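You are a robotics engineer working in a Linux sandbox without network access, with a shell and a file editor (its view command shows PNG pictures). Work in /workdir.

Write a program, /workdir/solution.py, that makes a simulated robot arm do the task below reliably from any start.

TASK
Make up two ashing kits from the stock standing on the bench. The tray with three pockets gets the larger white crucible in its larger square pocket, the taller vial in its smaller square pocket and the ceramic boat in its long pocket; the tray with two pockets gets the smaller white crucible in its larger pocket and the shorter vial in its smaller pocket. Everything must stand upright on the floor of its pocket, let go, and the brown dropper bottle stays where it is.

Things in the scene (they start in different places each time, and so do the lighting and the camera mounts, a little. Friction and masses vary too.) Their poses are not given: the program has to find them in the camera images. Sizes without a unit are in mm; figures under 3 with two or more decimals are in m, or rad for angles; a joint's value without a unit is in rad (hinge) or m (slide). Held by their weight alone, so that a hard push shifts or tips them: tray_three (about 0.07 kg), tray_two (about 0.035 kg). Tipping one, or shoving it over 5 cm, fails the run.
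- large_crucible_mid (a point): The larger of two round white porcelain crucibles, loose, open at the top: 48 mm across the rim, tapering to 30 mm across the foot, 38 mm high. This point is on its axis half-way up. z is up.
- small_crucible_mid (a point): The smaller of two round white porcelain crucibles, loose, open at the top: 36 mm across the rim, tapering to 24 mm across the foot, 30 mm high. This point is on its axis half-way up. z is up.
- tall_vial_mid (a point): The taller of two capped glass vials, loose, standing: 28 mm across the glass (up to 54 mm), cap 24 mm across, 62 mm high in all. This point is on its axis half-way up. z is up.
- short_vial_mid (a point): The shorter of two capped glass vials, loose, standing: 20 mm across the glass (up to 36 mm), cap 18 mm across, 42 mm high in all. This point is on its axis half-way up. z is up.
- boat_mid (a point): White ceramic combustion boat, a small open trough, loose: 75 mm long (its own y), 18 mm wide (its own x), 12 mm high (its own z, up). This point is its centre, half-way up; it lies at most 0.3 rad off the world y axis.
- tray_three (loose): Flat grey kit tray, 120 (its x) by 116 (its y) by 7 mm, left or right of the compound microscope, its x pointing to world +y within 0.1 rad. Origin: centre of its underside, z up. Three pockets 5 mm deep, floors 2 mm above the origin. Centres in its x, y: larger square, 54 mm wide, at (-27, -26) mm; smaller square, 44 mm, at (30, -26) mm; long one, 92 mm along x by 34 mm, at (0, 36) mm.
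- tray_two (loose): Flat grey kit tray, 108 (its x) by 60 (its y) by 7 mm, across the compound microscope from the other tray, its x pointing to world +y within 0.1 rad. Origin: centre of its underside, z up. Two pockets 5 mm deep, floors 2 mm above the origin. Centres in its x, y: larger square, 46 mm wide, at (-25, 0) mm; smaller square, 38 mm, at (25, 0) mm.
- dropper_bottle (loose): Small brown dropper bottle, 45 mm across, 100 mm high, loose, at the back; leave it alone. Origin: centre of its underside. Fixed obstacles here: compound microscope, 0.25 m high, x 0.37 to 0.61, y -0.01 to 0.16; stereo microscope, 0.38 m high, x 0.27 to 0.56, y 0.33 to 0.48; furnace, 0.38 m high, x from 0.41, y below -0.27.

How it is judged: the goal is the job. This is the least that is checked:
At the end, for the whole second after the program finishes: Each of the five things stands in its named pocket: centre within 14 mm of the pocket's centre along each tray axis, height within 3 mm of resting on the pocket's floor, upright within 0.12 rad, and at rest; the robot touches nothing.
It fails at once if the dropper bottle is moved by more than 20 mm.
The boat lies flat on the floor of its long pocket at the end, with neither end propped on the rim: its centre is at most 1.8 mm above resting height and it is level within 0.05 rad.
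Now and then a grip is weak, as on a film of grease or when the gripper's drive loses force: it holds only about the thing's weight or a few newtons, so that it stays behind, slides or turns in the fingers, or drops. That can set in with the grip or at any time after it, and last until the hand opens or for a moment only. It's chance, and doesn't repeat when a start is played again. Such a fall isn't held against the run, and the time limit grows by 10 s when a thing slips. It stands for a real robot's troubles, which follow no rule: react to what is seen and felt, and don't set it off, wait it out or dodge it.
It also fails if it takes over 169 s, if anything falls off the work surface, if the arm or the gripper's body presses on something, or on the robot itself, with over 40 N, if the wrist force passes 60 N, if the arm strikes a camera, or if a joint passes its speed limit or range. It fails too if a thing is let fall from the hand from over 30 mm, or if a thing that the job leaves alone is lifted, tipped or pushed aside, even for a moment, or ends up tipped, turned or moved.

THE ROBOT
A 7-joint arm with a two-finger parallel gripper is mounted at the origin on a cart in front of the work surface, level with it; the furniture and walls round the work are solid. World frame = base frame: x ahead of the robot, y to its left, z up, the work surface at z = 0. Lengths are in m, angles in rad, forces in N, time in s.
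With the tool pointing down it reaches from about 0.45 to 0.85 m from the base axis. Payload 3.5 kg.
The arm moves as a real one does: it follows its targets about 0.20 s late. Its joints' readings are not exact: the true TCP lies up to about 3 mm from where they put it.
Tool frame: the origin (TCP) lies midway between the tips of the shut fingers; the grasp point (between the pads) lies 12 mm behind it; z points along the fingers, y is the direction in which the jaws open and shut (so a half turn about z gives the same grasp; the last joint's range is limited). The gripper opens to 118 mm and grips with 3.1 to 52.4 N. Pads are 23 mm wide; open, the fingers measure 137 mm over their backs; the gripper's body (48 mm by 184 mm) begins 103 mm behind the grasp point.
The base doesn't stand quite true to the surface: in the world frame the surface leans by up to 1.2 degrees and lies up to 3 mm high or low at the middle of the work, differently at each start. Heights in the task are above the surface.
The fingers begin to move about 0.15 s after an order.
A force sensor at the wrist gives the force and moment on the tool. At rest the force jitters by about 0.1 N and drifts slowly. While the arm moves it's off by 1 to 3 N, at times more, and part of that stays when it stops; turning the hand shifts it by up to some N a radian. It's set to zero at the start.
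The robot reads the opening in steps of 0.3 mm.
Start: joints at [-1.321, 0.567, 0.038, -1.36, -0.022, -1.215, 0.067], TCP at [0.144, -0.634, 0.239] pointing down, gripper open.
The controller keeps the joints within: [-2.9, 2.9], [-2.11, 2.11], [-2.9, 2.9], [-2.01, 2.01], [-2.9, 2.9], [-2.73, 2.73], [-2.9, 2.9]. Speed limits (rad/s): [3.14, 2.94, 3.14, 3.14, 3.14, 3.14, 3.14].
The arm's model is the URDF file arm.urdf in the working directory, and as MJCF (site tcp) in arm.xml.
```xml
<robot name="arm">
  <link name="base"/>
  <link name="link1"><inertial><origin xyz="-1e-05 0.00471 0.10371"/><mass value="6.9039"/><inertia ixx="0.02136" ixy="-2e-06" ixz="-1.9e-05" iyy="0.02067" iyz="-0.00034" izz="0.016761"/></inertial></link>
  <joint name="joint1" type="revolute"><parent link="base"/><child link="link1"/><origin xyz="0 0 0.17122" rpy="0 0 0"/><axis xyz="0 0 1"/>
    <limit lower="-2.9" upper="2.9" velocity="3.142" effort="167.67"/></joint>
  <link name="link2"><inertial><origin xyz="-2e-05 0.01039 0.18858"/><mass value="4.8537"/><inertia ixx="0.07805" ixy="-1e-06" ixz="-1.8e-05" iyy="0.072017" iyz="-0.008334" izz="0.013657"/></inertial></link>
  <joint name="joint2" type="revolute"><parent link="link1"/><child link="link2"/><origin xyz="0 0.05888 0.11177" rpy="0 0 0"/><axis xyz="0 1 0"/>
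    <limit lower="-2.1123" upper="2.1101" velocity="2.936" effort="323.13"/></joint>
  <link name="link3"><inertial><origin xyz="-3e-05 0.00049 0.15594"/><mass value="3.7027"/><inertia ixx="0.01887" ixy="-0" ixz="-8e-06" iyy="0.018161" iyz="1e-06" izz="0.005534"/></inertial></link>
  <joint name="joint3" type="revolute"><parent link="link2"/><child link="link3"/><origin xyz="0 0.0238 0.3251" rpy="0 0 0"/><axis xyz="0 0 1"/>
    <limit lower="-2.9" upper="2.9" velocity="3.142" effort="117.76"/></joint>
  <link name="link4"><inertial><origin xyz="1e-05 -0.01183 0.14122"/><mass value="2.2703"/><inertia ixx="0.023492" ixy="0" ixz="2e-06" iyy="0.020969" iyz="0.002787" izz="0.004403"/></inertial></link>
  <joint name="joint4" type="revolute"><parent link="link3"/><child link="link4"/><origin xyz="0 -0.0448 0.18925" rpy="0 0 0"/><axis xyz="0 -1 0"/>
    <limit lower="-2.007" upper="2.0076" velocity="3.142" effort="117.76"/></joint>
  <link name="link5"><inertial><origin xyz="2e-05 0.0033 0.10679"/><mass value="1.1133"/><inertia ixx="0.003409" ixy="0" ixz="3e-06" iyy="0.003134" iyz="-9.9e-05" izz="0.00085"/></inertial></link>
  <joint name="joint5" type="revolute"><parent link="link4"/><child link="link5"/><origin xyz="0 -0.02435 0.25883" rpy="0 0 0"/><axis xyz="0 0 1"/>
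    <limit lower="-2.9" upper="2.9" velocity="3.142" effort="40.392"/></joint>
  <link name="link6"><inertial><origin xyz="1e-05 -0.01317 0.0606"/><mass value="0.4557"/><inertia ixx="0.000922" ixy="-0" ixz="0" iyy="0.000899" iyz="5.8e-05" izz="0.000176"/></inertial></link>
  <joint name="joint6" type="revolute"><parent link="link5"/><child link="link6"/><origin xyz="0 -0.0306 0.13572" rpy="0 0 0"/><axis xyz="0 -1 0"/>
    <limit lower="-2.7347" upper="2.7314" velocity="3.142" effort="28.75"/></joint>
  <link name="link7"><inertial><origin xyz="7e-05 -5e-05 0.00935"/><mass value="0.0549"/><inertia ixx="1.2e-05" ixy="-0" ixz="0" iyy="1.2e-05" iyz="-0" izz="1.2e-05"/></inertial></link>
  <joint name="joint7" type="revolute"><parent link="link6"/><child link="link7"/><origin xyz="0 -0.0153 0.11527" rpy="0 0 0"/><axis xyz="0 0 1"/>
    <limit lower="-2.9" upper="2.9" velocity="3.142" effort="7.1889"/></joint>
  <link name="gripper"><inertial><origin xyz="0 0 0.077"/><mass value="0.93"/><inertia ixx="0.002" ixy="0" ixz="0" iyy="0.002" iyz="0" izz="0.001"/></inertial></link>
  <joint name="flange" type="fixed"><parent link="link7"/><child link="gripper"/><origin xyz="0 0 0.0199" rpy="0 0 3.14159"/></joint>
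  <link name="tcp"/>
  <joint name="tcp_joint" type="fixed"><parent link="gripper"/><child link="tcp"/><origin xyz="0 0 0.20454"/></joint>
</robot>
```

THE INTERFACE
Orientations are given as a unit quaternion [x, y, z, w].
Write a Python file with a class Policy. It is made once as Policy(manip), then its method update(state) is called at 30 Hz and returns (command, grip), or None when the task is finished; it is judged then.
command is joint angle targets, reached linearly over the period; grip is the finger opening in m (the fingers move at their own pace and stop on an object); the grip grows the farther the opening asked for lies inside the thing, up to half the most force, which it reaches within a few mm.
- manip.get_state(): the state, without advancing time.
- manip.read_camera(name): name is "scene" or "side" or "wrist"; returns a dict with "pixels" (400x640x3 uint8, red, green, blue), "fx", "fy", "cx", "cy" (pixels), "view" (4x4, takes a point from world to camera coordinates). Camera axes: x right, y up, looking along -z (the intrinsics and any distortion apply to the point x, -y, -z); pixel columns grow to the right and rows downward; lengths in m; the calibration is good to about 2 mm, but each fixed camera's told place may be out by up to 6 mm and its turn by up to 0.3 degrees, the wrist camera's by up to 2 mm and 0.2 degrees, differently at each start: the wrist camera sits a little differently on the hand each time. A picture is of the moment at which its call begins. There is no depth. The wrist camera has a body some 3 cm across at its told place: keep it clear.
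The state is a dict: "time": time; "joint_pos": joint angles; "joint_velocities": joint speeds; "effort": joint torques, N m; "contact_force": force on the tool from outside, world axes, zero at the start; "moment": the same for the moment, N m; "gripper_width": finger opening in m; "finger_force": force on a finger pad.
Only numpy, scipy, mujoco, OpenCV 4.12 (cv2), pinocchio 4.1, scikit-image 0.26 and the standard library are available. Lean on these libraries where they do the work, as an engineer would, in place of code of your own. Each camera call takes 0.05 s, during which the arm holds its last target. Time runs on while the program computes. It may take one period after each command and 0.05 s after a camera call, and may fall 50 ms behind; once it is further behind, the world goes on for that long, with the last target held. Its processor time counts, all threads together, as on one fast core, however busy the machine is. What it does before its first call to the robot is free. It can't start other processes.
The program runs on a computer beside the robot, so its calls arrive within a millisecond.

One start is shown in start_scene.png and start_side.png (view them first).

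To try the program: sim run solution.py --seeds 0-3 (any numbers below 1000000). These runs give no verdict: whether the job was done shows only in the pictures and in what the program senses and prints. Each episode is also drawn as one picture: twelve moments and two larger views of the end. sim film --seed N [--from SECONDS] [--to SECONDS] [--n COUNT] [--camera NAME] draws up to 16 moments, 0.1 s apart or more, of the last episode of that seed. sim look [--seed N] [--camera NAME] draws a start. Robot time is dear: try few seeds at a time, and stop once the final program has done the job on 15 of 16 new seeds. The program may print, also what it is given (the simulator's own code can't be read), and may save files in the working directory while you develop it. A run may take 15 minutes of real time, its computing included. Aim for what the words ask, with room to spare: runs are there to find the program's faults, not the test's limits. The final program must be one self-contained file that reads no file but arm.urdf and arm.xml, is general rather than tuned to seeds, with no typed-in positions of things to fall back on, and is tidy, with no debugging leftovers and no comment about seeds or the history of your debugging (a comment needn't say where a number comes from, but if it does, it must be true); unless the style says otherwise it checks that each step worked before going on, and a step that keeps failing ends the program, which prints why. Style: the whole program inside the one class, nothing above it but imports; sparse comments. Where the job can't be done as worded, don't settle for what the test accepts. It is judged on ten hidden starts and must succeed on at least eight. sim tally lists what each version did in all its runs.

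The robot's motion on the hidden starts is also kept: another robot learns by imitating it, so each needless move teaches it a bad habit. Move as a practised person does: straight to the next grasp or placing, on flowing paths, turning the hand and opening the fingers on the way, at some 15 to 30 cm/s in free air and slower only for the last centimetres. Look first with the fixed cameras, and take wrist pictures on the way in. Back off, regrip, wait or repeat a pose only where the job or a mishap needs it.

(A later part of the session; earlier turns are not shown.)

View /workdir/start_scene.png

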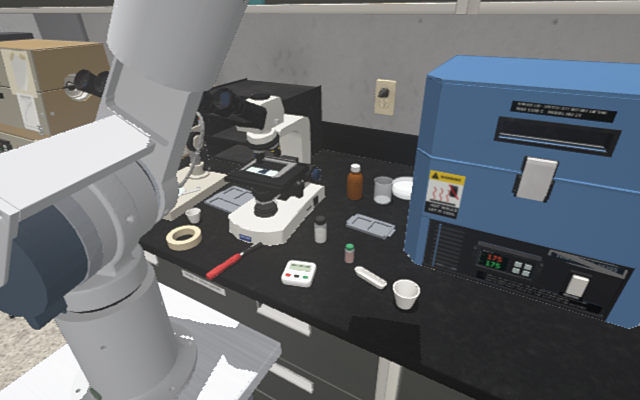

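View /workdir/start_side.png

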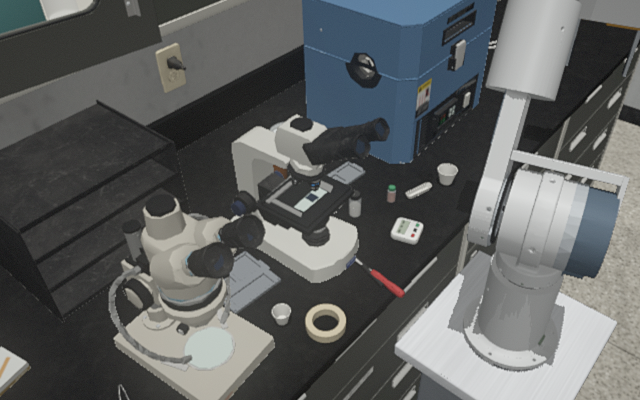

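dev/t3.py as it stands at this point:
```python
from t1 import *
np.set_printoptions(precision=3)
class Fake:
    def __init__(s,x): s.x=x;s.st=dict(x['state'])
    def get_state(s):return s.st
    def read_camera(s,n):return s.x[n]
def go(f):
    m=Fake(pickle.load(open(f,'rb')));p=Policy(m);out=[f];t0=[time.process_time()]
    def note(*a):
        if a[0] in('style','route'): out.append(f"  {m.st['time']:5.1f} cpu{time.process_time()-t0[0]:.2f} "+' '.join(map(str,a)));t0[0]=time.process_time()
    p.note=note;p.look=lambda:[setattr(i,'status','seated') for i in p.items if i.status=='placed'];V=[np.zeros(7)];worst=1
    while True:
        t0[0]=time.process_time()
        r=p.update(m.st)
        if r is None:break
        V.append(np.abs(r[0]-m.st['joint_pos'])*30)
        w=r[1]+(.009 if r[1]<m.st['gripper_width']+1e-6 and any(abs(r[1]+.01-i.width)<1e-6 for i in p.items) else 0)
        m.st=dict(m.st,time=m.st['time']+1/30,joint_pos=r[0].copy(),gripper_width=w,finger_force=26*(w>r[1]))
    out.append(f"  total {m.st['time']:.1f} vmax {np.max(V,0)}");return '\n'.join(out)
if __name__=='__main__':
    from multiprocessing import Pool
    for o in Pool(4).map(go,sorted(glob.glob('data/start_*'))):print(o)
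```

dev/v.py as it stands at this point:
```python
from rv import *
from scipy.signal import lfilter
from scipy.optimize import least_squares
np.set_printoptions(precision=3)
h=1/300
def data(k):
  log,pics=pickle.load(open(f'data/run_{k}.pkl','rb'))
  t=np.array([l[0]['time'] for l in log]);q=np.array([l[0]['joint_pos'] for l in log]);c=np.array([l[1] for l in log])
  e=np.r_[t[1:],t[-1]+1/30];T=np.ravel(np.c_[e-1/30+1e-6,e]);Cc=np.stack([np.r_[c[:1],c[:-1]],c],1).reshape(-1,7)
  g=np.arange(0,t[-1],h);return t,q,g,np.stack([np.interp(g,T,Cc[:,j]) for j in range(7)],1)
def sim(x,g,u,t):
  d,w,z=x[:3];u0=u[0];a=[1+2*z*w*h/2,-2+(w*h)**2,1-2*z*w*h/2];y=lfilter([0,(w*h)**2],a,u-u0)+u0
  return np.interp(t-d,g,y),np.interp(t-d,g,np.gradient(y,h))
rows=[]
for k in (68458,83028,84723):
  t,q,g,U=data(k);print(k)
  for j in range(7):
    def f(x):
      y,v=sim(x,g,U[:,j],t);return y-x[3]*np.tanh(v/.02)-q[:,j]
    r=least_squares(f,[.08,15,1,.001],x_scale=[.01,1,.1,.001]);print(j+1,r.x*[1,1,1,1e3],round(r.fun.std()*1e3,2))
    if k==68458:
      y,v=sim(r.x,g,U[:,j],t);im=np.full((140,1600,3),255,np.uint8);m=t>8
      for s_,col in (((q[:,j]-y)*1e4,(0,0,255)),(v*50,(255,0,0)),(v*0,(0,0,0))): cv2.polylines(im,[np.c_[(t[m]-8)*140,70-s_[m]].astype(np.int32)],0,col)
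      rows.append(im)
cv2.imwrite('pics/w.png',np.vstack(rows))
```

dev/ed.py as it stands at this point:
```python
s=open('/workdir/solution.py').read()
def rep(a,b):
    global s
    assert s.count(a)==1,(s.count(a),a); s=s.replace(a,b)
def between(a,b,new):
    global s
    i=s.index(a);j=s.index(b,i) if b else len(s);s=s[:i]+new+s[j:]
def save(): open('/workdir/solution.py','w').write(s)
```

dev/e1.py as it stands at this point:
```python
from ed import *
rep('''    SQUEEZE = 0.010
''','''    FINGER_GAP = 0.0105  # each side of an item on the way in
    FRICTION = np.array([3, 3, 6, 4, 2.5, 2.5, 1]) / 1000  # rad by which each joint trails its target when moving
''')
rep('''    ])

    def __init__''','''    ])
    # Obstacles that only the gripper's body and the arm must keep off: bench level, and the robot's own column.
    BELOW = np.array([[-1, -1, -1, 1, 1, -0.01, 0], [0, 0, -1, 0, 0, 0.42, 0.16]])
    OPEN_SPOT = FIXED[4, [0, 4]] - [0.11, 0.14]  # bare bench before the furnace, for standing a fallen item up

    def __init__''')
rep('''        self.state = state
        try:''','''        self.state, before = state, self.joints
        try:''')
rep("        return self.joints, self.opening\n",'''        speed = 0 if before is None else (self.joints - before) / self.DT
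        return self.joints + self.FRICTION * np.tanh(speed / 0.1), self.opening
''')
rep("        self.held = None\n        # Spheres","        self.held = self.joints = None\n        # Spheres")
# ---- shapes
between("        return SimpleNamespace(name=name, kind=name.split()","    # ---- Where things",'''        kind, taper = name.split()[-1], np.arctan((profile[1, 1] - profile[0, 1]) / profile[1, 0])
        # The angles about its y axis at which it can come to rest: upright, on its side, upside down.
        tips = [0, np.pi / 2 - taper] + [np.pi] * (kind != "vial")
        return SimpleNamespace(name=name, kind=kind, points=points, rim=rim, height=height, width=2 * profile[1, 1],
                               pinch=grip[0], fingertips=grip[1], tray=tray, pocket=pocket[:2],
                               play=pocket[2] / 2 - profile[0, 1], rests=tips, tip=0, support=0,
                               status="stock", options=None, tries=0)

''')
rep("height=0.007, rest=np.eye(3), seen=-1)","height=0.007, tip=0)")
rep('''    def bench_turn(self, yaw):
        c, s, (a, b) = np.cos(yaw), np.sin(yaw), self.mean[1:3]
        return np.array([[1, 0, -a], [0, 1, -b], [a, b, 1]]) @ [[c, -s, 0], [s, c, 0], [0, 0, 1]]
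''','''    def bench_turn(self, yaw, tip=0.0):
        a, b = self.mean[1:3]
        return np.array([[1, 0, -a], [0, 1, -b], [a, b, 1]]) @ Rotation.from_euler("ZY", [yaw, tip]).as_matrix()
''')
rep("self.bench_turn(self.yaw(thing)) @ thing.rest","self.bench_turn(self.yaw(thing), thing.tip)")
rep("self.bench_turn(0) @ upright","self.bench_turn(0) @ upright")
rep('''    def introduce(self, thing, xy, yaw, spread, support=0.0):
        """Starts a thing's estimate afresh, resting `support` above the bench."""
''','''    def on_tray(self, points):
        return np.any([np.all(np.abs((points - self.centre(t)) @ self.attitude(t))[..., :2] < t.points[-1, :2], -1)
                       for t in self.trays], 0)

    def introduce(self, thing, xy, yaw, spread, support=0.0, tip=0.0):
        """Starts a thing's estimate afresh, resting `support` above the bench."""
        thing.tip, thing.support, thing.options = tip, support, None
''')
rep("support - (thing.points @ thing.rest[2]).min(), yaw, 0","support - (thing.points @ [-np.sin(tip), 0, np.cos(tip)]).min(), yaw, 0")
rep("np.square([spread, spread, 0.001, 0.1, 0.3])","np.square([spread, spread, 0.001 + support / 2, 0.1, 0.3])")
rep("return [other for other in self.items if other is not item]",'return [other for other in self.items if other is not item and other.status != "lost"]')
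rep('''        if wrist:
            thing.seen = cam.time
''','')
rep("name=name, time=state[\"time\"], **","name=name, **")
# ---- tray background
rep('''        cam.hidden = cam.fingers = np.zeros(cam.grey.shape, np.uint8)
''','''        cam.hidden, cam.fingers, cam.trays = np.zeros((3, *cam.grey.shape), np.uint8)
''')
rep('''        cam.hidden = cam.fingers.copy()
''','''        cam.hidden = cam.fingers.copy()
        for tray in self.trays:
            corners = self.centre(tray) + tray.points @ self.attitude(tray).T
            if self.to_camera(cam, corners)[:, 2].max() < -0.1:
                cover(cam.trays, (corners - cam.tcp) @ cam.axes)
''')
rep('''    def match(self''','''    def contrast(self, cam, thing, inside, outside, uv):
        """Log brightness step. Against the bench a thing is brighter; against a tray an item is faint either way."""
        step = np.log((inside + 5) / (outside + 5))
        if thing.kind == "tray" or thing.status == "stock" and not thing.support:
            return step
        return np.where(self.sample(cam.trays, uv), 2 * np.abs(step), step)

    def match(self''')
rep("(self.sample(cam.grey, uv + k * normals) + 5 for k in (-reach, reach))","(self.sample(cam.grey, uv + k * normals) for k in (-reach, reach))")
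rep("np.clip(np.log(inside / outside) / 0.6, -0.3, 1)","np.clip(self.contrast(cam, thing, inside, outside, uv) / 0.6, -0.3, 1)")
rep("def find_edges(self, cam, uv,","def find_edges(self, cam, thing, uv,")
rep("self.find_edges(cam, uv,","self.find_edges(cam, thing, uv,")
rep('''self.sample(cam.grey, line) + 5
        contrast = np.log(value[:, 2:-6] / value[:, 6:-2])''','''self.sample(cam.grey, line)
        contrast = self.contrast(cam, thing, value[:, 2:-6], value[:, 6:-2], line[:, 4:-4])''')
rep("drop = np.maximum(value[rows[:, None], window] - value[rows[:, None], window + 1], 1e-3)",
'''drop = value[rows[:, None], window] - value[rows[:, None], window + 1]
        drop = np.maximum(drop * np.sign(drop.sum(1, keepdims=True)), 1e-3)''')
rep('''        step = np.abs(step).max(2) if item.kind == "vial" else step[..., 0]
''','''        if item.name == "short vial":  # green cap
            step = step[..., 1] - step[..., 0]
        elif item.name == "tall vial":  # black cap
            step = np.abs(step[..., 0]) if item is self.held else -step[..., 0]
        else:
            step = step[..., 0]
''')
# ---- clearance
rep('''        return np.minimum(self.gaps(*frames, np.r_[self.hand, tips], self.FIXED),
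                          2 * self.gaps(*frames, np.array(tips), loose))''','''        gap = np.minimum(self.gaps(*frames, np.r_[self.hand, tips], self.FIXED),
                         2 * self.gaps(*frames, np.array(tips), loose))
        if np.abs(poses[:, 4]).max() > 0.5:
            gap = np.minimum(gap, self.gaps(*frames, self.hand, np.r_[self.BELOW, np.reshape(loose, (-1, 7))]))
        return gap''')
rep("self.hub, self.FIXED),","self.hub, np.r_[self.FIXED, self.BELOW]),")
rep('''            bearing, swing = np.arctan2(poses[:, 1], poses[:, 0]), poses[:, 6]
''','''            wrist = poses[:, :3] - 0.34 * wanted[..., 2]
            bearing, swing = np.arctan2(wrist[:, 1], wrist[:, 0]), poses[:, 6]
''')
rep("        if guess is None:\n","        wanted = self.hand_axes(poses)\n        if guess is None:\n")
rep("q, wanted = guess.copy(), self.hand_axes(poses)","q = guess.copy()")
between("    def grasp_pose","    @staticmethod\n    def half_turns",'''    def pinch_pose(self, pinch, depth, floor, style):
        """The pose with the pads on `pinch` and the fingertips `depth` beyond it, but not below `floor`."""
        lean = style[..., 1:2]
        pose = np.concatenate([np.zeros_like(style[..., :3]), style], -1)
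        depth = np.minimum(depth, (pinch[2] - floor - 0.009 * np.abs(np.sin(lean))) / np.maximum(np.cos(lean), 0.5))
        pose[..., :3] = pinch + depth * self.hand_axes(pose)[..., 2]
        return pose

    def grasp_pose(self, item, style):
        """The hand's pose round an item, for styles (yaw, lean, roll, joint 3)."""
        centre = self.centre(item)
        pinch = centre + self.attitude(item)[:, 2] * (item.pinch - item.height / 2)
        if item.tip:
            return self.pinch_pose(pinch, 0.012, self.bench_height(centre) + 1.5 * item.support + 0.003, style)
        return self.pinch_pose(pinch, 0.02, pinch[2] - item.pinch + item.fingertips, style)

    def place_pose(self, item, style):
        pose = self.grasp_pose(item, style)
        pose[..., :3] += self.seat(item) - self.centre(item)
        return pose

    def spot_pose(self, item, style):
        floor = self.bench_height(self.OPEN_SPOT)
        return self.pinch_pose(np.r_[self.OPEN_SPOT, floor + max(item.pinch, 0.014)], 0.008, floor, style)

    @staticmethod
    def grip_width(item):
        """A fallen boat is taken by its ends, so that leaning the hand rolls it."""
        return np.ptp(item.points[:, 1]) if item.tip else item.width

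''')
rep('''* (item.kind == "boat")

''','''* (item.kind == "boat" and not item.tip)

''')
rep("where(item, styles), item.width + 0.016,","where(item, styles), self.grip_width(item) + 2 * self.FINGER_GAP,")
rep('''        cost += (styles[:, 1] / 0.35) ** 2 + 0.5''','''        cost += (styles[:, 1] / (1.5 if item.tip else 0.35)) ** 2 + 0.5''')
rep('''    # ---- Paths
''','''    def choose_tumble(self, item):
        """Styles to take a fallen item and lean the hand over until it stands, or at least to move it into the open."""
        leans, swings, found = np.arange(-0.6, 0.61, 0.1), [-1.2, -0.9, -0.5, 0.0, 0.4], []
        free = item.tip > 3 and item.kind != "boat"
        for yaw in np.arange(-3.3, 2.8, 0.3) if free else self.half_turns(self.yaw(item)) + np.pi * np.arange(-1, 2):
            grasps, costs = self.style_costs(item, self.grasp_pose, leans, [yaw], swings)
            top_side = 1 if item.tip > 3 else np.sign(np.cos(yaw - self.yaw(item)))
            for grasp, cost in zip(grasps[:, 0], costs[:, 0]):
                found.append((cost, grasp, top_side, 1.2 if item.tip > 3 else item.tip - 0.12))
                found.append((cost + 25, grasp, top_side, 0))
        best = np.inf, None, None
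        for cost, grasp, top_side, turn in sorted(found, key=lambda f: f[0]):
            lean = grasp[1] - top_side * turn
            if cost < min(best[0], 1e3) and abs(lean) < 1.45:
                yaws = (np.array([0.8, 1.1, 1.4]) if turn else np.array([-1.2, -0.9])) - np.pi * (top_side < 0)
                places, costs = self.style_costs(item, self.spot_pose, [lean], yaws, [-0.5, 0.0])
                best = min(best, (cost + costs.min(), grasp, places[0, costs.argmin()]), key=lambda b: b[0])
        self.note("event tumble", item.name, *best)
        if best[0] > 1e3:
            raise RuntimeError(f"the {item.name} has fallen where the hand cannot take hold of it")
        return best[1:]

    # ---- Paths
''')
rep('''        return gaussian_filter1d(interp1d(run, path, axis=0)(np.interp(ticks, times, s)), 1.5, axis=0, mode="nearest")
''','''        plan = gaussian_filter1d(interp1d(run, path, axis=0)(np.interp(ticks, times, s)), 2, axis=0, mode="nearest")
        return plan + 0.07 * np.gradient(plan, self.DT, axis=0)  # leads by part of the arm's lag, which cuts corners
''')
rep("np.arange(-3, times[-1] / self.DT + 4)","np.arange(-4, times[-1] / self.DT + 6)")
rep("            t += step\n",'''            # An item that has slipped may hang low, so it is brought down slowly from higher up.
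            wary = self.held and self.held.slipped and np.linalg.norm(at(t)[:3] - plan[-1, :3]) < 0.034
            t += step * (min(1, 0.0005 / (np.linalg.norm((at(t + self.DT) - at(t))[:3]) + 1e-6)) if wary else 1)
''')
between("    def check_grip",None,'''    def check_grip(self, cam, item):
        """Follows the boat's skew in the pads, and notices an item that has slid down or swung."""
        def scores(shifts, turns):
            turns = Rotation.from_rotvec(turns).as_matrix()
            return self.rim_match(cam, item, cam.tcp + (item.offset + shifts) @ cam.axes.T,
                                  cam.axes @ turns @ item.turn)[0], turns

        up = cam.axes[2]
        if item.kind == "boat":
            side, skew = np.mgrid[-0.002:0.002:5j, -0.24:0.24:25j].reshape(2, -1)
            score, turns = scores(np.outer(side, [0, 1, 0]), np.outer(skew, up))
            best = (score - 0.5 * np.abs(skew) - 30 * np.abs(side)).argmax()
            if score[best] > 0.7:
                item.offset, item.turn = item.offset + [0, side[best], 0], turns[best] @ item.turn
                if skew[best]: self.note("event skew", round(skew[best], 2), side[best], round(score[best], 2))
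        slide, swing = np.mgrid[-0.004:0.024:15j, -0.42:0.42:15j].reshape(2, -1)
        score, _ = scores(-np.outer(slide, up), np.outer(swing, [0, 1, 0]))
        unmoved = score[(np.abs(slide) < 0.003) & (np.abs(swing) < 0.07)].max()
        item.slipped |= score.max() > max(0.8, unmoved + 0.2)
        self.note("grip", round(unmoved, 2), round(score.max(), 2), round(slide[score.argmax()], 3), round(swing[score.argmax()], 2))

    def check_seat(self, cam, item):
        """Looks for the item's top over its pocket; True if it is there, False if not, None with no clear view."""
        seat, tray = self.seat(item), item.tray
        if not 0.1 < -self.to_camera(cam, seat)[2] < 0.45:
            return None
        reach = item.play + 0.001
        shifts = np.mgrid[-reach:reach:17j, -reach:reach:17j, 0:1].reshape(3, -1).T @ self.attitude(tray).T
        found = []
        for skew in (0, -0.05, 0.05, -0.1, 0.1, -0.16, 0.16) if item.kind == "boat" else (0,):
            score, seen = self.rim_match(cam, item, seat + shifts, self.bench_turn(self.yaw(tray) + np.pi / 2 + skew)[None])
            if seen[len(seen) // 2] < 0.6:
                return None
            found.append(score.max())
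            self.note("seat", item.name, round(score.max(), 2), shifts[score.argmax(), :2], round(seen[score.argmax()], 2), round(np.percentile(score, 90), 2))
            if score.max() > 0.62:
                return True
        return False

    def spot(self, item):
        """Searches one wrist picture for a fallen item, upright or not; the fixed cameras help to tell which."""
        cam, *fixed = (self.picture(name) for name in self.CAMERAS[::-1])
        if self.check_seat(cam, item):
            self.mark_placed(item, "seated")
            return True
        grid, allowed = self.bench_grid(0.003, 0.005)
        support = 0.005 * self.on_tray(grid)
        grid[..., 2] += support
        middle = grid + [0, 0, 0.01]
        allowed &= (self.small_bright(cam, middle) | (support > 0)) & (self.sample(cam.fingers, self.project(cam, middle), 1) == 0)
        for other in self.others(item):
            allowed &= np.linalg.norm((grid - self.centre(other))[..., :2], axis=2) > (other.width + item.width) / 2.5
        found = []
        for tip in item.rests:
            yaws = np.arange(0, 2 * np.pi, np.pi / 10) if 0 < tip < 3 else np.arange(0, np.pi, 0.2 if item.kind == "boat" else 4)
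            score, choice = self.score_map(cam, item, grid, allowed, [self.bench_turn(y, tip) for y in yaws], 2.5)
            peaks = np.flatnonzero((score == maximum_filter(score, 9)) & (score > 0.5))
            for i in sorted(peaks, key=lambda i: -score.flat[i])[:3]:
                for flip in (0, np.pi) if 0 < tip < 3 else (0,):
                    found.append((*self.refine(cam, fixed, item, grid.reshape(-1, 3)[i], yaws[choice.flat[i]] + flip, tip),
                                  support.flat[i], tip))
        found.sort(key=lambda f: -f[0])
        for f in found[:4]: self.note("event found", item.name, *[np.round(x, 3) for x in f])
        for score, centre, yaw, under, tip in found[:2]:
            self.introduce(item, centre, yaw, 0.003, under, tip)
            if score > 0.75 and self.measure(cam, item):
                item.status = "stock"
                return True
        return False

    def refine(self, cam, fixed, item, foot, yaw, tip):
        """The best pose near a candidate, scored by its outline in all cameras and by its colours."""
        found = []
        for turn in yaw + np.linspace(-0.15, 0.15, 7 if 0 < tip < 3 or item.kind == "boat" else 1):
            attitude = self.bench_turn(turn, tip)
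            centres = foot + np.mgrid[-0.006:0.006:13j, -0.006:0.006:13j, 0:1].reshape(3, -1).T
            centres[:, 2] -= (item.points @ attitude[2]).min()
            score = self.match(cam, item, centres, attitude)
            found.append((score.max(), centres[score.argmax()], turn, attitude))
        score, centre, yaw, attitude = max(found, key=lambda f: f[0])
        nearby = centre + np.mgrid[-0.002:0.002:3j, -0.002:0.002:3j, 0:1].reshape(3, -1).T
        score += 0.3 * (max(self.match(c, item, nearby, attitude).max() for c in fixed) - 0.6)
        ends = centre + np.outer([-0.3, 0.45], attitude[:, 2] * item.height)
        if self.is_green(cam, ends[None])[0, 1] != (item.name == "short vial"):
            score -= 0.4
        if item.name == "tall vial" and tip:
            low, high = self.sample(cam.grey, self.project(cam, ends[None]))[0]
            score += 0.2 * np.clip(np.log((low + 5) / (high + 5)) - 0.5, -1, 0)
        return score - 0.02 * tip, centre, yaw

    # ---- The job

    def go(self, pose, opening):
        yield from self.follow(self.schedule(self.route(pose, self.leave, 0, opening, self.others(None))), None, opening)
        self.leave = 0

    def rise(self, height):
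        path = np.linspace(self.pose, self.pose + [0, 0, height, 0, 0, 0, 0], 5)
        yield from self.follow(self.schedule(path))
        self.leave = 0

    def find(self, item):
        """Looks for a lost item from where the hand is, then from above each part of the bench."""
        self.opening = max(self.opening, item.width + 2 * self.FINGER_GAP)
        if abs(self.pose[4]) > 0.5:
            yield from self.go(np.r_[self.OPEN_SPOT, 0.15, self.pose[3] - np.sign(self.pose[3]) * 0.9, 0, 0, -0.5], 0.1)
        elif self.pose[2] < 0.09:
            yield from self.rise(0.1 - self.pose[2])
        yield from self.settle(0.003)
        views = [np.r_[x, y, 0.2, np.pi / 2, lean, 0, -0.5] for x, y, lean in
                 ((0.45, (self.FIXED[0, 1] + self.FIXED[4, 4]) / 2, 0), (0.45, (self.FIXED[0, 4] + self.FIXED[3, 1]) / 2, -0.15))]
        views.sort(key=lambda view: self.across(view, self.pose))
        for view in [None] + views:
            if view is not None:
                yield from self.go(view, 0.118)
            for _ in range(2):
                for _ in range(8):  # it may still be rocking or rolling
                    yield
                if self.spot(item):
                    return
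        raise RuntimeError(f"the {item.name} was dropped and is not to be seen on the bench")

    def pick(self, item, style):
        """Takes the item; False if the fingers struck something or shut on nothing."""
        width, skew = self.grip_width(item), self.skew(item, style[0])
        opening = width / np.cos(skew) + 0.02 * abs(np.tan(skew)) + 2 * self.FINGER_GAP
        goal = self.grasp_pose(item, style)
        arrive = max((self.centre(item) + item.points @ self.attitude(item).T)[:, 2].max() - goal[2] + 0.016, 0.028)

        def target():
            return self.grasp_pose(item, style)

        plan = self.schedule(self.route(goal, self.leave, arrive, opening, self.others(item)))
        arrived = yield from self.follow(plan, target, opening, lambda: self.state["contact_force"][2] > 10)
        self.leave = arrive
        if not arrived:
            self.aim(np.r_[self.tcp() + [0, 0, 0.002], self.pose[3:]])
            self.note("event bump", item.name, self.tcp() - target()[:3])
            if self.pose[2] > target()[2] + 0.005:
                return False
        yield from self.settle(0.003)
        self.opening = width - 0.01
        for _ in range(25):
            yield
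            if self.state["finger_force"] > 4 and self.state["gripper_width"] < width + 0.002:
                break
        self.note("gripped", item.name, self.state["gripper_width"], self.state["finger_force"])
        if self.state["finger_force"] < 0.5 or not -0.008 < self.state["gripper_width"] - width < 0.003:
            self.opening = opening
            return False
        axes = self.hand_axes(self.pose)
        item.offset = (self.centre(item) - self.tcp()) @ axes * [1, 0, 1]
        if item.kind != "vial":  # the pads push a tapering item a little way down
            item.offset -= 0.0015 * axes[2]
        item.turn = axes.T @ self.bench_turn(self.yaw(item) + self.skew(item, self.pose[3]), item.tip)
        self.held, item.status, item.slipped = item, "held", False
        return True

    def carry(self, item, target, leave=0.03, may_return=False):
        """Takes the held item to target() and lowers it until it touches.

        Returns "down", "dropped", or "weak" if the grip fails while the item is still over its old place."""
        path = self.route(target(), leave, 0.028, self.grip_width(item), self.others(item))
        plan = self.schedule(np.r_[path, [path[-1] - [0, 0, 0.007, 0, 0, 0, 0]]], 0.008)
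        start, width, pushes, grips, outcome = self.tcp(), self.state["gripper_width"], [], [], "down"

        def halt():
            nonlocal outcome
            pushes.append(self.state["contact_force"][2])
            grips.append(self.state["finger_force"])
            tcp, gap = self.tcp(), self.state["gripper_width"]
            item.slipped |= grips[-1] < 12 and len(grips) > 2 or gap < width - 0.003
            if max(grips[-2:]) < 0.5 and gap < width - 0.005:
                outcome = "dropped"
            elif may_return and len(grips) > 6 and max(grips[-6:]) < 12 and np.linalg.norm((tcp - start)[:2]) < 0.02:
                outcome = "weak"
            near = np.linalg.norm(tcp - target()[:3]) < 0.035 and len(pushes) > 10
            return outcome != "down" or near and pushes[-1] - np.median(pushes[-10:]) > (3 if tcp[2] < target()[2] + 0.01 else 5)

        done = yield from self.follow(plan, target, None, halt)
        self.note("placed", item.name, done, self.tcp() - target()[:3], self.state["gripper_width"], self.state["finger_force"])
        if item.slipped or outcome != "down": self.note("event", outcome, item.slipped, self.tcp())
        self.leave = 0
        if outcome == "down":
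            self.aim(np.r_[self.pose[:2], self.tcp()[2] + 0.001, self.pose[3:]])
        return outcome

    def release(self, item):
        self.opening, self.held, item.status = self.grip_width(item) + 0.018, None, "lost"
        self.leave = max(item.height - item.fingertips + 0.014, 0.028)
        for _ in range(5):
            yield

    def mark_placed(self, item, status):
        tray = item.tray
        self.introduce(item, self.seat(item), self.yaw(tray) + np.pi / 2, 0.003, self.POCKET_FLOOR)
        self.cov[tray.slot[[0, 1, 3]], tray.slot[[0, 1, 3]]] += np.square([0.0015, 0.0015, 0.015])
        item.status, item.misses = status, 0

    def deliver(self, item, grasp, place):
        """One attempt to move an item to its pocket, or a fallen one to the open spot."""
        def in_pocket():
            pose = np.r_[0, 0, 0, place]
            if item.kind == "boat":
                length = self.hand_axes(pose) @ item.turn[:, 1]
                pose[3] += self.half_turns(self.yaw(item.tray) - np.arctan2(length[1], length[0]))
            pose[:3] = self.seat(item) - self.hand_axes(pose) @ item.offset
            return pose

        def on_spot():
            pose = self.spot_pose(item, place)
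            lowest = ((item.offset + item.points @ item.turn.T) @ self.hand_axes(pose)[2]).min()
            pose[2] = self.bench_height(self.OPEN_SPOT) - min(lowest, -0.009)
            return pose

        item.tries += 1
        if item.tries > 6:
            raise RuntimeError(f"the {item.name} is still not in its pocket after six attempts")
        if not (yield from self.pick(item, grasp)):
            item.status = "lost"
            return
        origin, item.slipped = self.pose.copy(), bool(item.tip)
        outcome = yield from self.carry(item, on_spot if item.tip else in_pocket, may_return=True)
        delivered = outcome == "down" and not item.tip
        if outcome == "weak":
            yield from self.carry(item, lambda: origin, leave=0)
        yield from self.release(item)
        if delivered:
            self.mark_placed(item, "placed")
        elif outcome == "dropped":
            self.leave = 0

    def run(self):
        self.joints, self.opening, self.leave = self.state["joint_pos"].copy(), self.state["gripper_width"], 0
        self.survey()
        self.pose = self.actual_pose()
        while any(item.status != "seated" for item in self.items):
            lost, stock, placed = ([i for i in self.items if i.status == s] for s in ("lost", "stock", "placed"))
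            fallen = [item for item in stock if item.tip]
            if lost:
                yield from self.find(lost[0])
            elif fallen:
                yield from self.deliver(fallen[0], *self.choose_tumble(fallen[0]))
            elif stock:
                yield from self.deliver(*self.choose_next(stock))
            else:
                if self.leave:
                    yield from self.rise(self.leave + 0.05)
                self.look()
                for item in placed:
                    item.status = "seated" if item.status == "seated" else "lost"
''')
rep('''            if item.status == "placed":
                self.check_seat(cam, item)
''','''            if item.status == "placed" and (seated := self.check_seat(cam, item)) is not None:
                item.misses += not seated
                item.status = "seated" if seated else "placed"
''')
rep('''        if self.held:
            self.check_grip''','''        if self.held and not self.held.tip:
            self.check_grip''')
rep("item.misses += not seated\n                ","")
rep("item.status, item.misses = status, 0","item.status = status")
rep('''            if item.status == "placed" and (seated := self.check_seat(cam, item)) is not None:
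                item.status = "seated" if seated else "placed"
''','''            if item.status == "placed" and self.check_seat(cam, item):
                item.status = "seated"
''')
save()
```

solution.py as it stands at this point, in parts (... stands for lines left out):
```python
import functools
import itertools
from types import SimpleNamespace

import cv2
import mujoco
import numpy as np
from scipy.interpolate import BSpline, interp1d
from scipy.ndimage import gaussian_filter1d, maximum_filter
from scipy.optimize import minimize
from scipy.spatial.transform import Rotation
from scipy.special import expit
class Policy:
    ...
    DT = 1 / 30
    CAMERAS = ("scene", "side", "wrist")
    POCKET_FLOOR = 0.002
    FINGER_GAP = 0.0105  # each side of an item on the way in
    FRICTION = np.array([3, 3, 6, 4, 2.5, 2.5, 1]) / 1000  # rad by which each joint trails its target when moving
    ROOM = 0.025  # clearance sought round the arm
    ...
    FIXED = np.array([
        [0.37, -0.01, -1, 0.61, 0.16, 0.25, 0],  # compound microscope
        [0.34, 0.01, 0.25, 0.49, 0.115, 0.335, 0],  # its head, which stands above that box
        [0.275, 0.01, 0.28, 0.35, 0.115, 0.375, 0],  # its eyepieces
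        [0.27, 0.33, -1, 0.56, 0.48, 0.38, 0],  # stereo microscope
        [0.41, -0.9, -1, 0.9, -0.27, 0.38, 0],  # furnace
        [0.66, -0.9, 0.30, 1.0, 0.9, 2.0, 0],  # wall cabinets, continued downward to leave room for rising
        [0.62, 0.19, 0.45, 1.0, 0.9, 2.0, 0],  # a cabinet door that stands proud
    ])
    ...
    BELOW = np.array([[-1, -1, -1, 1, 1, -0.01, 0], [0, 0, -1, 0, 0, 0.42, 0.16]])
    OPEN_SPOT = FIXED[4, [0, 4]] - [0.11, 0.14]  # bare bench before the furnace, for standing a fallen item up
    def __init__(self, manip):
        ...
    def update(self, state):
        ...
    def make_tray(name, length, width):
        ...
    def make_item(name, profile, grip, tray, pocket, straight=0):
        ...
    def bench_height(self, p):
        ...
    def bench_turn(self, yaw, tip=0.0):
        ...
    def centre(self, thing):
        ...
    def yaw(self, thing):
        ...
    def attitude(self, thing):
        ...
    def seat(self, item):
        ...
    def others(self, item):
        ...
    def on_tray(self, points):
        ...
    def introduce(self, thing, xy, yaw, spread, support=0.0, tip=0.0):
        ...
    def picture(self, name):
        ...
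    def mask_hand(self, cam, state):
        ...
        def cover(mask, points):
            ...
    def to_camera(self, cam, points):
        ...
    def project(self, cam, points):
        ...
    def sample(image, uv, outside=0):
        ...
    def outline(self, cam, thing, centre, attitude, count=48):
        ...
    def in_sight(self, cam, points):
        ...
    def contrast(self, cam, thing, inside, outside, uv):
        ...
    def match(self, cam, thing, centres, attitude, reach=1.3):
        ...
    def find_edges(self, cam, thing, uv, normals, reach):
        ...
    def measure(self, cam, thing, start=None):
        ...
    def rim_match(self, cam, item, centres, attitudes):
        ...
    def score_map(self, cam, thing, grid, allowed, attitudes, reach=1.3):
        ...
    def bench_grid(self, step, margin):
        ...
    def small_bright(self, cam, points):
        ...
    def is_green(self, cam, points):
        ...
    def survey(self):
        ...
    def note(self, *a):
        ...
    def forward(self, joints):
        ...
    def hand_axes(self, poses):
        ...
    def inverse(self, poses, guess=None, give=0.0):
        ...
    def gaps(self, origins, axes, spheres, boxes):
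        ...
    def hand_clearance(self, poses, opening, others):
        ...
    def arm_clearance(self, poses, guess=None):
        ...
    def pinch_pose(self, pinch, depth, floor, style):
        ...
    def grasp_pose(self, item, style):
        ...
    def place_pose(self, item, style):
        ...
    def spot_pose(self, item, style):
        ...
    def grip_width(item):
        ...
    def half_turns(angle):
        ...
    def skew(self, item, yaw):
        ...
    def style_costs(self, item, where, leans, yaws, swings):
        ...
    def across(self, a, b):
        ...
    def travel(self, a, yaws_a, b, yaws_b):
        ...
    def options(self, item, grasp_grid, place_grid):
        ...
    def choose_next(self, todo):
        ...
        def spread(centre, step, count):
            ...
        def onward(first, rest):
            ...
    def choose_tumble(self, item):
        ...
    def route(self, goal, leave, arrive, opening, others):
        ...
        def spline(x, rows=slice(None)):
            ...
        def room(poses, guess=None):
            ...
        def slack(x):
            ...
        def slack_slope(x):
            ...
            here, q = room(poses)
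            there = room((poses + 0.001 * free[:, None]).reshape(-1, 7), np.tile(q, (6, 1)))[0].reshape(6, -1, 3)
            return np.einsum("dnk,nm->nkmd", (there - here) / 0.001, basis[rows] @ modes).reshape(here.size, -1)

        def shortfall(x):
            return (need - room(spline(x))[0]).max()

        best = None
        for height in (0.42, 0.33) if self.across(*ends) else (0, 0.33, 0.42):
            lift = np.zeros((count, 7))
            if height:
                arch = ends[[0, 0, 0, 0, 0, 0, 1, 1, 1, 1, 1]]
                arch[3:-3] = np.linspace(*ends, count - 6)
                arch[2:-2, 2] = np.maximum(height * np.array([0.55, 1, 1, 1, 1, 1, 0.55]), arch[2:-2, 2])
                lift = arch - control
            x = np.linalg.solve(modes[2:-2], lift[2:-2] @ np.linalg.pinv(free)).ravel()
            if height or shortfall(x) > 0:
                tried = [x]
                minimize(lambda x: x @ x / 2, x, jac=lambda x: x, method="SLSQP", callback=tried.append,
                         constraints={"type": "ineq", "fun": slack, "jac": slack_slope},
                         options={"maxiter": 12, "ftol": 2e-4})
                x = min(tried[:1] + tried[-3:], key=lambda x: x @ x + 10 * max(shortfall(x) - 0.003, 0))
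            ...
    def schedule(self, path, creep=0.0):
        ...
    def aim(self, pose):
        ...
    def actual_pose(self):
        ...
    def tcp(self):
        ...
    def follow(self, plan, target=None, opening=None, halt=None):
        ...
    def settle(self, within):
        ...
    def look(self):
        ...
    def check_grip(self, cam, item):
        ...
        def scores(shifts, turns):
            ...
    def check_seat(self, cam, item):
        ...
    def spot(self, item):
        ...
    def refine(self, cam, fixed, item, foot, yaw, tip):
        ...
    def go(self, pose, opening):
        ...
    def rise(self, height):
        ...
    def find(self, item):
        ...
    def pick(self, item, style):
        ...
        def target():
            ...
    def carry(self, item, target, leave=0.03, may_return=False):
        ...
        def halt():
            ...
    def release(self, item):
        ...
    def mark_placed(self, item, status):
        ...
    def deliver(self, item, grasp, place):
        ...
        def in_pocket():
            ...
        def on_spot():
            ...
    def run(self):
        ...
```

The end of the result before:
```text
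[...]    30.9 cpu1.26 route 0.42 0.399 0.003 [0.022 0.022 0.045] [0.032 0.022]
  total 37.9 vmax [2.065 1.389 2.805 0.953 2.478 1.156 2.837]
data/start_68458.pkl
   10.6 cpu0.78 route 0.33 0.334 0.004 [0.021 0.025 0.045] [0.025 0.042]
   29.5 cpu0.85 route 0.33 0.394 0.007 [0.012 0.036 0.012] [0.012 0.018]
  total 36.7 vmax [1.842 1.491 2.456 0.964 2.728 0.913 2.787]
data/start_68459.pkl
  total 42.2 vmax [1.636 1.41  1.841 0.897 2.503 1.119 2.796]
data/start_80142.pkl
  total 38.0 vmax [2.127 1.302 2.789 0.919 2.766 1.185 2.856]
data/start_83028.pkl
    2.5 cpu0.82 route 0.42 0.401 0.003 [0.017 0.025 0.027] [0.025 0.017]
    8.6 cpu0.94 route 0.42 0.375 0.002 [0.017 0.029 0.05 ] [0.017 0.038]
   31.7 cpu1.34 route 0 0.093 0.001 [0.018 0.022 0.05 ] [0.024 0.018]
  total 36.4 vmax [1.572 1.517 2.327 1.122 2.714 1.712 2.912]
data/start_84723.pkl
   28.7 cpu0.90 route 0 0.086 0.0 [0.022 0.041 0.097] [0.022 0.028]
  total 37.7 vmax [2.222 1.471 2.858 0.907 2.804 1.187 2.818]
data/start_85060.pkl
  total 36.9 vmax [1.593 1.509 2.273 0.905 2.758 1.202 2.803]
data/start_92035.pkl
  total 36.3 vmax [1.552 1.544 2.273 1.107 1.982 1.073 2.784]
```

```bash
cd /workdir; cat > dev/v.py <<'E'
import t3,solution,time,scipy,numpy as np
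print(scipy.__version__)
mn=solution.minimize
def m(f,x,**k):
    c=k['constraints'];cnt=[0,0];tt=[0];a,b=c['fun'],c['jac'];H=[]
    def A(x):cnt[0]+=1;t=time.process_time();r=a(x);tt[0]+=time.process_time()-t;return r
    def B(x):cnt[1]+=1;t=time.process_time();r=b(x);tt[0]+=time.process_time()-t;H.append(f'{x@x:.3f}/{-a(x).min()*1e3:.0f}');return r
    k['constraints']=dict(c,fun=A,jac=B);t=time.process_time();r=mn(f,x,**k);print(round(time.process_time()-t,2),round(tt[0],2),cnt,r.message[:20],*H);return r
solution.minimize=m
t3.go('data/start_67790.pkl');t3.go('data/start_83028.pkl')
E
OMP_NUM_THREADS=1 python3 dev/v.py
```

```text
1.16.1
0.37 0.29 [7, 6] Optimization termina 0.415/18 0.112/7 0.109/3 0.109/1 0.107/0 0.107/0
1.74 1.56 [107, 13] Iteration limit reac 0.000/4 0.000/6 0.000/2 0.000/2 0.000/2 0.000/2 0.000/2 0.000/2 0.000/2 0.000/2 0.000/2 0.000/2 0.000/2
0.26 0.2 [5, 4] Optimization termina 0.401/4 0.125/12 0.117/-0 0.116/-0
0.08 0.07 [3, 1] Optimization termina 0.000/3
0.73 0.6 [26, 10] Optimization termina 0.000/24 0.021/51 0.026/20 0.022/22 0.025/1 0.024/2 0.024/2 0.024/2 0.024/1 0.025/1
0.13 0.1 [3, 2] Optimization termina 0.000/23 0.002/-0
1.56 1.38 [77, 13] Iteration limit reac 0.381/2 0.117/16 0.117/4 0.114/8 0.116/-0 0.115/0 0.115/1 0.115/1 0.115/1 0.115/1 0.115/1 0.115/1 0.115/1
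0.82 0.65 [16, 13] Iteration limit reac 0.388/8 0.119/40 0.156/-1 0.144/0 0.137/-0 0.135/1 0.133/0 0.130/-0 0.127/6 0.126/-0 0.125/3 0.125/2 0.125/0
1.03 0.86 [37, 13] Iteration limit reac 0.348/8 0.099/62 0.123/12 0.117/5 0.112/7 0.112/-0 0.110/-0 0.109/1 0.109/0 0.109/0 0.109/0 0.109/0 0.109/0
0.18 0.14 [5, 3] Optimization termina 0.000/38 0.005/-0 0.003/0
0.58 0.46 [11, 9] Optimization termina 0.415/6 0.139/6 0.126/1 0.121/0 0.119/4 0.119/3 0.119/2 0.119/2 0.120/0
0.14 0.11 [4, 2] Optimization termina 0.000/2 0.000/1
1.68 1.51 [98, 13] Iteration limit reac 0.000/4 0.000/2 0.000/0 0.000/0 0.000/0 0.000/0 0.000/0 0.000/0 0.000/0 0.000/0 0.000/0 0.000/0 0.000/0
```

```bash
cd /workdir; cat > dev/e1.py <<'E'
from ed import *
rep('''            if height or shortfall(x) > 0:
                tried = [x]
                minimize(lambda x: x @ x / 2, x, jac=lambda x: x, method="SLSQP", callback=tried.append,
                         constraints={"type": "ineq", "fun": slack, "jac": slack_slope},
                         options={"maxiter": 12, "ftol": 2e-4})
''','''            if height or shortfall(x) > 0.003:
                tried = [x]
                with contextlib.suppress(StopIteration):
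                    minimize(lambda x: x @ x / 2, x, jac=lambda x: x, method="SLSQP", callback=good_enough,
                             constraints={"type": "ineq", "fun": slack, "jac": slack_slope}, options={"maxiter": 12})
''')
rep('''        best = None
        for height''','''        def good_enough(x):
            tried.append(x)
            if abs(x @ x - tried[-2] @ tried[-2]) < 0.008 and slack(x).min() > -0.0025:
                raise StopIteration

        best = None
        for height''')
rep("import functools","import contextlib\nimport functools")
rep('''                item.status = "stock"
                return True
''','''                item.status = "stock"
                if not tip and np.all(np.abs((self.centre(item) - self.seat(item)) @ self.attitude(item.tray))[:2] < item.play - 0.002):
                    item.status = "seated" if item.kind != "boat" or abs(self.skew(item, self.yaw(item.tray))) < 0.1 else "stock"
                return True
''')
save()
E
python3 dev/e1.py
cat > dev/t4.py <<'E'
from t3 import *
def trial(seed):
    rng=np.random.default_rng(seed);m=Fake(pickle.load(open('data/start_67790.pkl','rb')));p=Policy(m);p.survey();out=[]
    p.note=lambda *a:out.append(' '.join(map(str,a[1:] if a[0]=='route' else a))) if a[0] in('route','event tumble') else None
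    it=p.items[seed%5]
    for o in p.items:
        if o is not it and (rng.random()<.5 or o.name=='short vial'): p.mark_placed(o,'seated')
    while 1:
        xy=np.array([rng.uniform(.33,.58),rng.uniform(-.3,.3)])
        if (-.22<xy[1]<-.05 or .2<xy[1]<.29 or xy[0]<.38 and xy[1]<-.05) and all(np.linalg.norm(p.centre(o)[:2]-xy)>.06 for o in p.others(it)):break
    tip=it.rests[1] if rng.random()<.75 else it.rests[-1];yaw=rng.uniform(-3.14,3.14);p.introduce(it,xy,yaw,.001,0,tip)
    p.pose=np.r_[.45,-.14 if xy[1]<0 else .245,.2,1.57,-.1,0,-.5];p.joints=p.inverse(p.pose[None])[0][0];p.opening=.1;p.leave=0;p.look=lambda:None
    m.st['joint_pos']=p.joints.copy()
    def job():
        yield from p.deliver(it,*p.choose_tumble(it))
        p.spot=lambda i:True
        yield from p.find(it)
    p.job=job();V=[np.zeros(7)];Q=[m.st['joint_pos']];W=p.grip_width(it);E=[0];t0=time.process_time()
    import io,contextlib;b=io.StringIO()
    with contextlib.redirect_stdout(b):
      while (r:=p.update(m.st)) is not None:
        V.append(np.abs(p.joints-m.st['joint_pos'])*30);Q.append(p.joints);E.append(np.linalg.norm(p.forward(p.joints[None])[0][0,-1]-p.pose[:3]));w=max(r[1],W-.001)
        m.st=dict(m.st,time=m.st['time']+1/30,joint_pos=p.joints.copy(),gripper_width=w,finger_force=26*(w>r[1]))
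    o=p.forward(np.array(Q))[0];dc=np.linalg.norm(o[:,3:7]-[-.135,-.39,.48],axis=2).min()
    return f"{it.name:15s}{xy} yaw {yaw:5.2f} tip {tip:.1f} T {m.st['time']:.1f} cpu {time.process_time()-t0:.1f} v {np.max(V):.1f} q {np.abs(Q).max(0)[[3,4,5,6]]} err {max(E):.4f} cam {dc:.2f} {b.getvalue()[9:40].strip()}\n      "+'\n      '.join(out[:1] if len(sys.argv)<2 else out)
if __name__=='__main__':
    from multiprocessing import Pool
    for o in Pool(4).map(trial,range(30)):print(o)
E
OMP_NUM_THREADS=1 python3 dev/t4.py
```

```text
large crucible [ 0.337 -0.225] yaw  0.92 tip 1.3 T 11.1 cpu 3.6 v 2.8 q [1.974 1.076 1.63  2.187] err 0.0000 cam 0.36 
      event tumble large crucible 7.062127302756382 [-2.217 -0.3    0.    -0.9  ] [-2.342  0.918  0.    -0.5  ]
small crucible [ 0.537 -0.054] yaw -2.97 tip 1.4 T 0.0 cpu 0.0 v 0.0 q [1.758 0.373 1.058 2.187] err 0.0000 cam 0.62 the small crucible has fallen w
      event tumble small crucible inf None None
tall vial      [ 0.377 -0.267] yaw  0.99 tip 1.6 T 0.0 cpu 0.0 v 0.0 q [1.758 0.373 1.058 2.187] err 0.0000 cam 0.62 the tall vial has fallen where
      event tumble tall vial inf None None
short vial     [ 0.45  -0.204] yaw -2.43 tip 1.6 T 0.0 cpu 0.1 v 0.0 q [1.758 0.373 1.058 2.187] err 0.0000 cam 0.62 the short vial has fallen where
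      event tumble short vial 1380.8105846507294 [ 0.715  0.4    0.    -0.5  ] [-4.342  0.4    0.    -0.5  ]
boat           [ 0.53  -0.195] yaw  0.28 tip 3.1 T 0.0 cpu 0.0 v 0.0 q [1.758 0.373 1.058 2.187] err 0.0000 cam 0.62 the boat has fallen where the h
      event tumble boat inf None None
large crucible [ 0.343 -0.07 ] yaw -2.86 tip 1.3 T 0.0 cpu 0.1 v 0.0 q [1.758 0.373 1.058 2.187] err 0.0000 cam 0.62 the large crucible has fallen w
      event tumble large crucible inf None None
small crucible [0.343 0.21 ] yaw  3.01 tip 1.4 T 0.0 cpu 0.1 v 0.0 q [1.731 0.406 0.979 1.402] err 0.0000 cam 0.69 the small crucible has fallen w
      event tumble small crucible inf None None
tall vial      [0.405 0.224] yaw  2.02 tip 1.6 T 10.4 cpu 2.1 v 2.6 q [1.966 1.166 1.344 2.526] err 0.0000 cam 0.43 
      event tumble tall vial 35.9251037916939 [ 2.017 -0.1    0.    -0.9  ] [-0.9 -0.1  0.  -0.5]
short vial     [ 0.547 -0.065] yaw -0.80 tip 1.6 T 12.5 cpu 2.1 v 2.8 q [1.968 1.341 1.622 2.79 ] err 0.0000 cam 0.25 
      event tumble short vial 10.89777883805839 [-0.799  0.2    0.     0.4  ] [ 0.8   -1.251  0.     0.   ]
boat           [0.362 0.278] yaw -1.72 tip 1.5 T 0.0 cpu 0.0 v 0.0 q [1.731 0.406 0.979 1.402] err 0.0000 cam 0.69 the boat has fallen where the h
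      event tumble boat inf None None
large crucible [ 0.458 -0.218] yaw  2.15 tip 1.3 T 10.0 cpu 1.8 v 2.8 q [1.968 1.135 1.811 2.187] err 0.0000 cam 0.37 
      event tumble large crucible 9.77607312746718 [-0.995 -0.1    0.    -0.5  ] [-2.342  1.118  0.    -0.5  ]
small crucible [0.367 0.257] yaw -2.33 tip 1.4 T 0.0 cpu 0.0 v 0.0 q [1.731 0.406 0.979 1.402] err 0.0000 cam 0.69 the small crucible has fallen w
      event tumble small crucible inf None None
tall vial      [0.554 0.215] yaw  0.26 tip 1.6 T 0.0 cpu 0.0 v 0.0 q [1.731 0.406 0.979 1.402] err 0.0000 cam 0.69 the tall vial has fallen where
      event tumble tall vial inf None None
short vial     [0.349 0.268] yaw -3.12 tip 1.6 T 0.0 cpu 0.0 v 0.0 q [1.731 0.406 0.979 1.402] err 0.0000 cam 0.69 the short vial has fallen where
      event tumble short vial inf None None
boat           [ 0.573 -0.121] yaw  2.46 tip 1.5 T 10.6 cpu 2.5 v 1.7 q [1.876 0.997 1.707 2.744] err 0.0000 cam 0.25 
      event tumble boat 2.68944615013367 [ 2.459 -0.     0.     0.   ] [ 0.8   -1.368  0.     0.   ]
large crucible [ 0.473 -0.212] yaw -0.97 tip 1.3 T 11.8 cpu 2.5 v 2.8 q [1.968 1.228 1.767 2.732] err 0.0000 cam 0.23 
      event tumble large crucible 16.101445259154538 [-0.971 -0.2    0.    -0.5  ] [ 0.8   -1.418  0.     0.   ]
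small crucible [0.549 0.212] yaw  1.90 tip 1.4 T 11.2 cpu 1.9 v 2.5 q [1.966 0.949 1.623 2.72 ] err 0.0000 cam 0.25 
      event tumble small crucible 17.16389133847799 [ 1.899 -0.     0.     0.4  ] [ 0.8   -1.253  0.     0.   ]
tall vial      [ 0.384 -0.069] yaw  0.70 tip 1.6 T 0.0 cpu 0.0 v 0.0 q [1.758 0.373 1.058 2.187] err 0.0000 cam 0.62 the tall vial has fallen where
      event tumble tall vial inf None None
short vial     [0.557 0.233] yaw -2.98 tip 1.6 T 0.0 cpu 0.0 v 0.0 q [1.731 0.406 0.979 1.402] err 0.0000 cam 0.69 the short vial has fallen where
      event tumble short vial inf None None
boat           [0.408 0.25 ] yaw -0.40 tip 3.1 T 0.0 cpu 0.0 v 0.0 q [1.731 0.406 0.979 1.402] err 0.0000 cam 0.69 the boat has fallen where the h
      event tumble boat inf None None
large crucible [ 0.49  -0.138] yaw -2.68 tip 1.3 T 13.3 cpu 3.4 v 2.8 q [1.97  1.321 1.604 2.739] err 0.0000 cam 0.25 
      event tumble large crucible 0.9096031996181259 [-2.679 -0.     0.    -0.5  ] [ 0.8   -1.218  0.     0.   ]
small crucible [ 0.578 -0.174] yaw  1.25 tip 3.1 T 9.8 cpu 2.4 v 2.7 q [1.969 0.939 1.408 2.821] err 0.0000 cam 0.27 
      event tumble small crucible 0.8169844207956731 [ 2.1  0.2  0.  -0.5] [ 0.8 -1.   0.   0. ]
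tall vial      [ 0.449 -0.102] yaw  1.87 tip 1.6 T 10.0 cpu 1.6 v 2.8 q [1.957 1.209 2.018 2.187] err 0.0000 cam 0.37 
      event tumble tall vial 19.97165164587197 [-1.276 -0.1    0.    -0.9  ] [-2.342  1.351  0.    -0.5  ]
short vial     [0.493 0.212] yaw -1.77 tip 1.6 T 0.0 cpu 0.0 v 0.0 q [1.731 0.406 0.979 1.402] err 0.0000 cam 0.69 the short vial has fallen where
      event tumble short vial 1063.030411200317 [ 1.371 -0.     0.    -0.5  ] [-4.042 -0.     0.    -0.5  ]
boat           [ 0.508 -0.054] yaw -2.95 tip 3.1 T 0.0 cpu 0.0 v 0.0 q [1.758 0.373 1.058 2.187] err 0.0000 cam 0.62 the boat has fallen where the h
      event tumble boat inf None None
large crucible [ 0.331 -0.184] yaw  1.80 tip 3.1 T 9.7 cpu 1.9 v 2.8 q [1.968 1.148 1.412 2.669] err 0.0000 cam 0.27 
      event tumble large crucible 0.9122222222222222 [-0.3  0.2  0.  -0.9] [ 0.8 -1.   0.   0. ]
small crucible [ 0.489 -0.198] yaw -2.04 tip 1.4 T 9.5 cpu 1.5 v 2.9 q [1.971 1.162 1.323 2.663] err 0.0000 cam 0.40 
      event tumble small crucible 28.771054719282095 [ 1.106  0.2    0.    -0.5  ] [-4.042  0.2    0.    -0.5  ]
tall vial      [ 0.333 -0.181] yaw  2.78 tip 1.6 T 10.8 cpu 1.6 v 2.9 q [1.968 0.999 1.058 2.263] err 0.0000 cam 0.41 
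      event tumble tall vial 25.3137134213857 [-3.499 -0.2    0.    -0.9  ] [-0.9 -0.2  0.  -0.5]
short vial     [ 0.343 -0.102] yaw  2.83 tip 1.6 T 9.2 cpu 1.6 v 2.8 q [1.967 1.233 1.251 2.663] err 0.0000 cam 0.38 
      event tumble short vial 36.407321733772704 [-0.31  0.2   0.   -1.2 ] [-4.042  0.2    0.    -0.5  ]
boat           [ 0.362 -0.288] yaw -0.75 tip 1.5 T 0.0 cpu 0.1 v 0.0 q [1.758 0.373 1.058 2.187] err 0.0000 cam 0.62 the boat has fallen where the h
      event tumble boat inf None None
```

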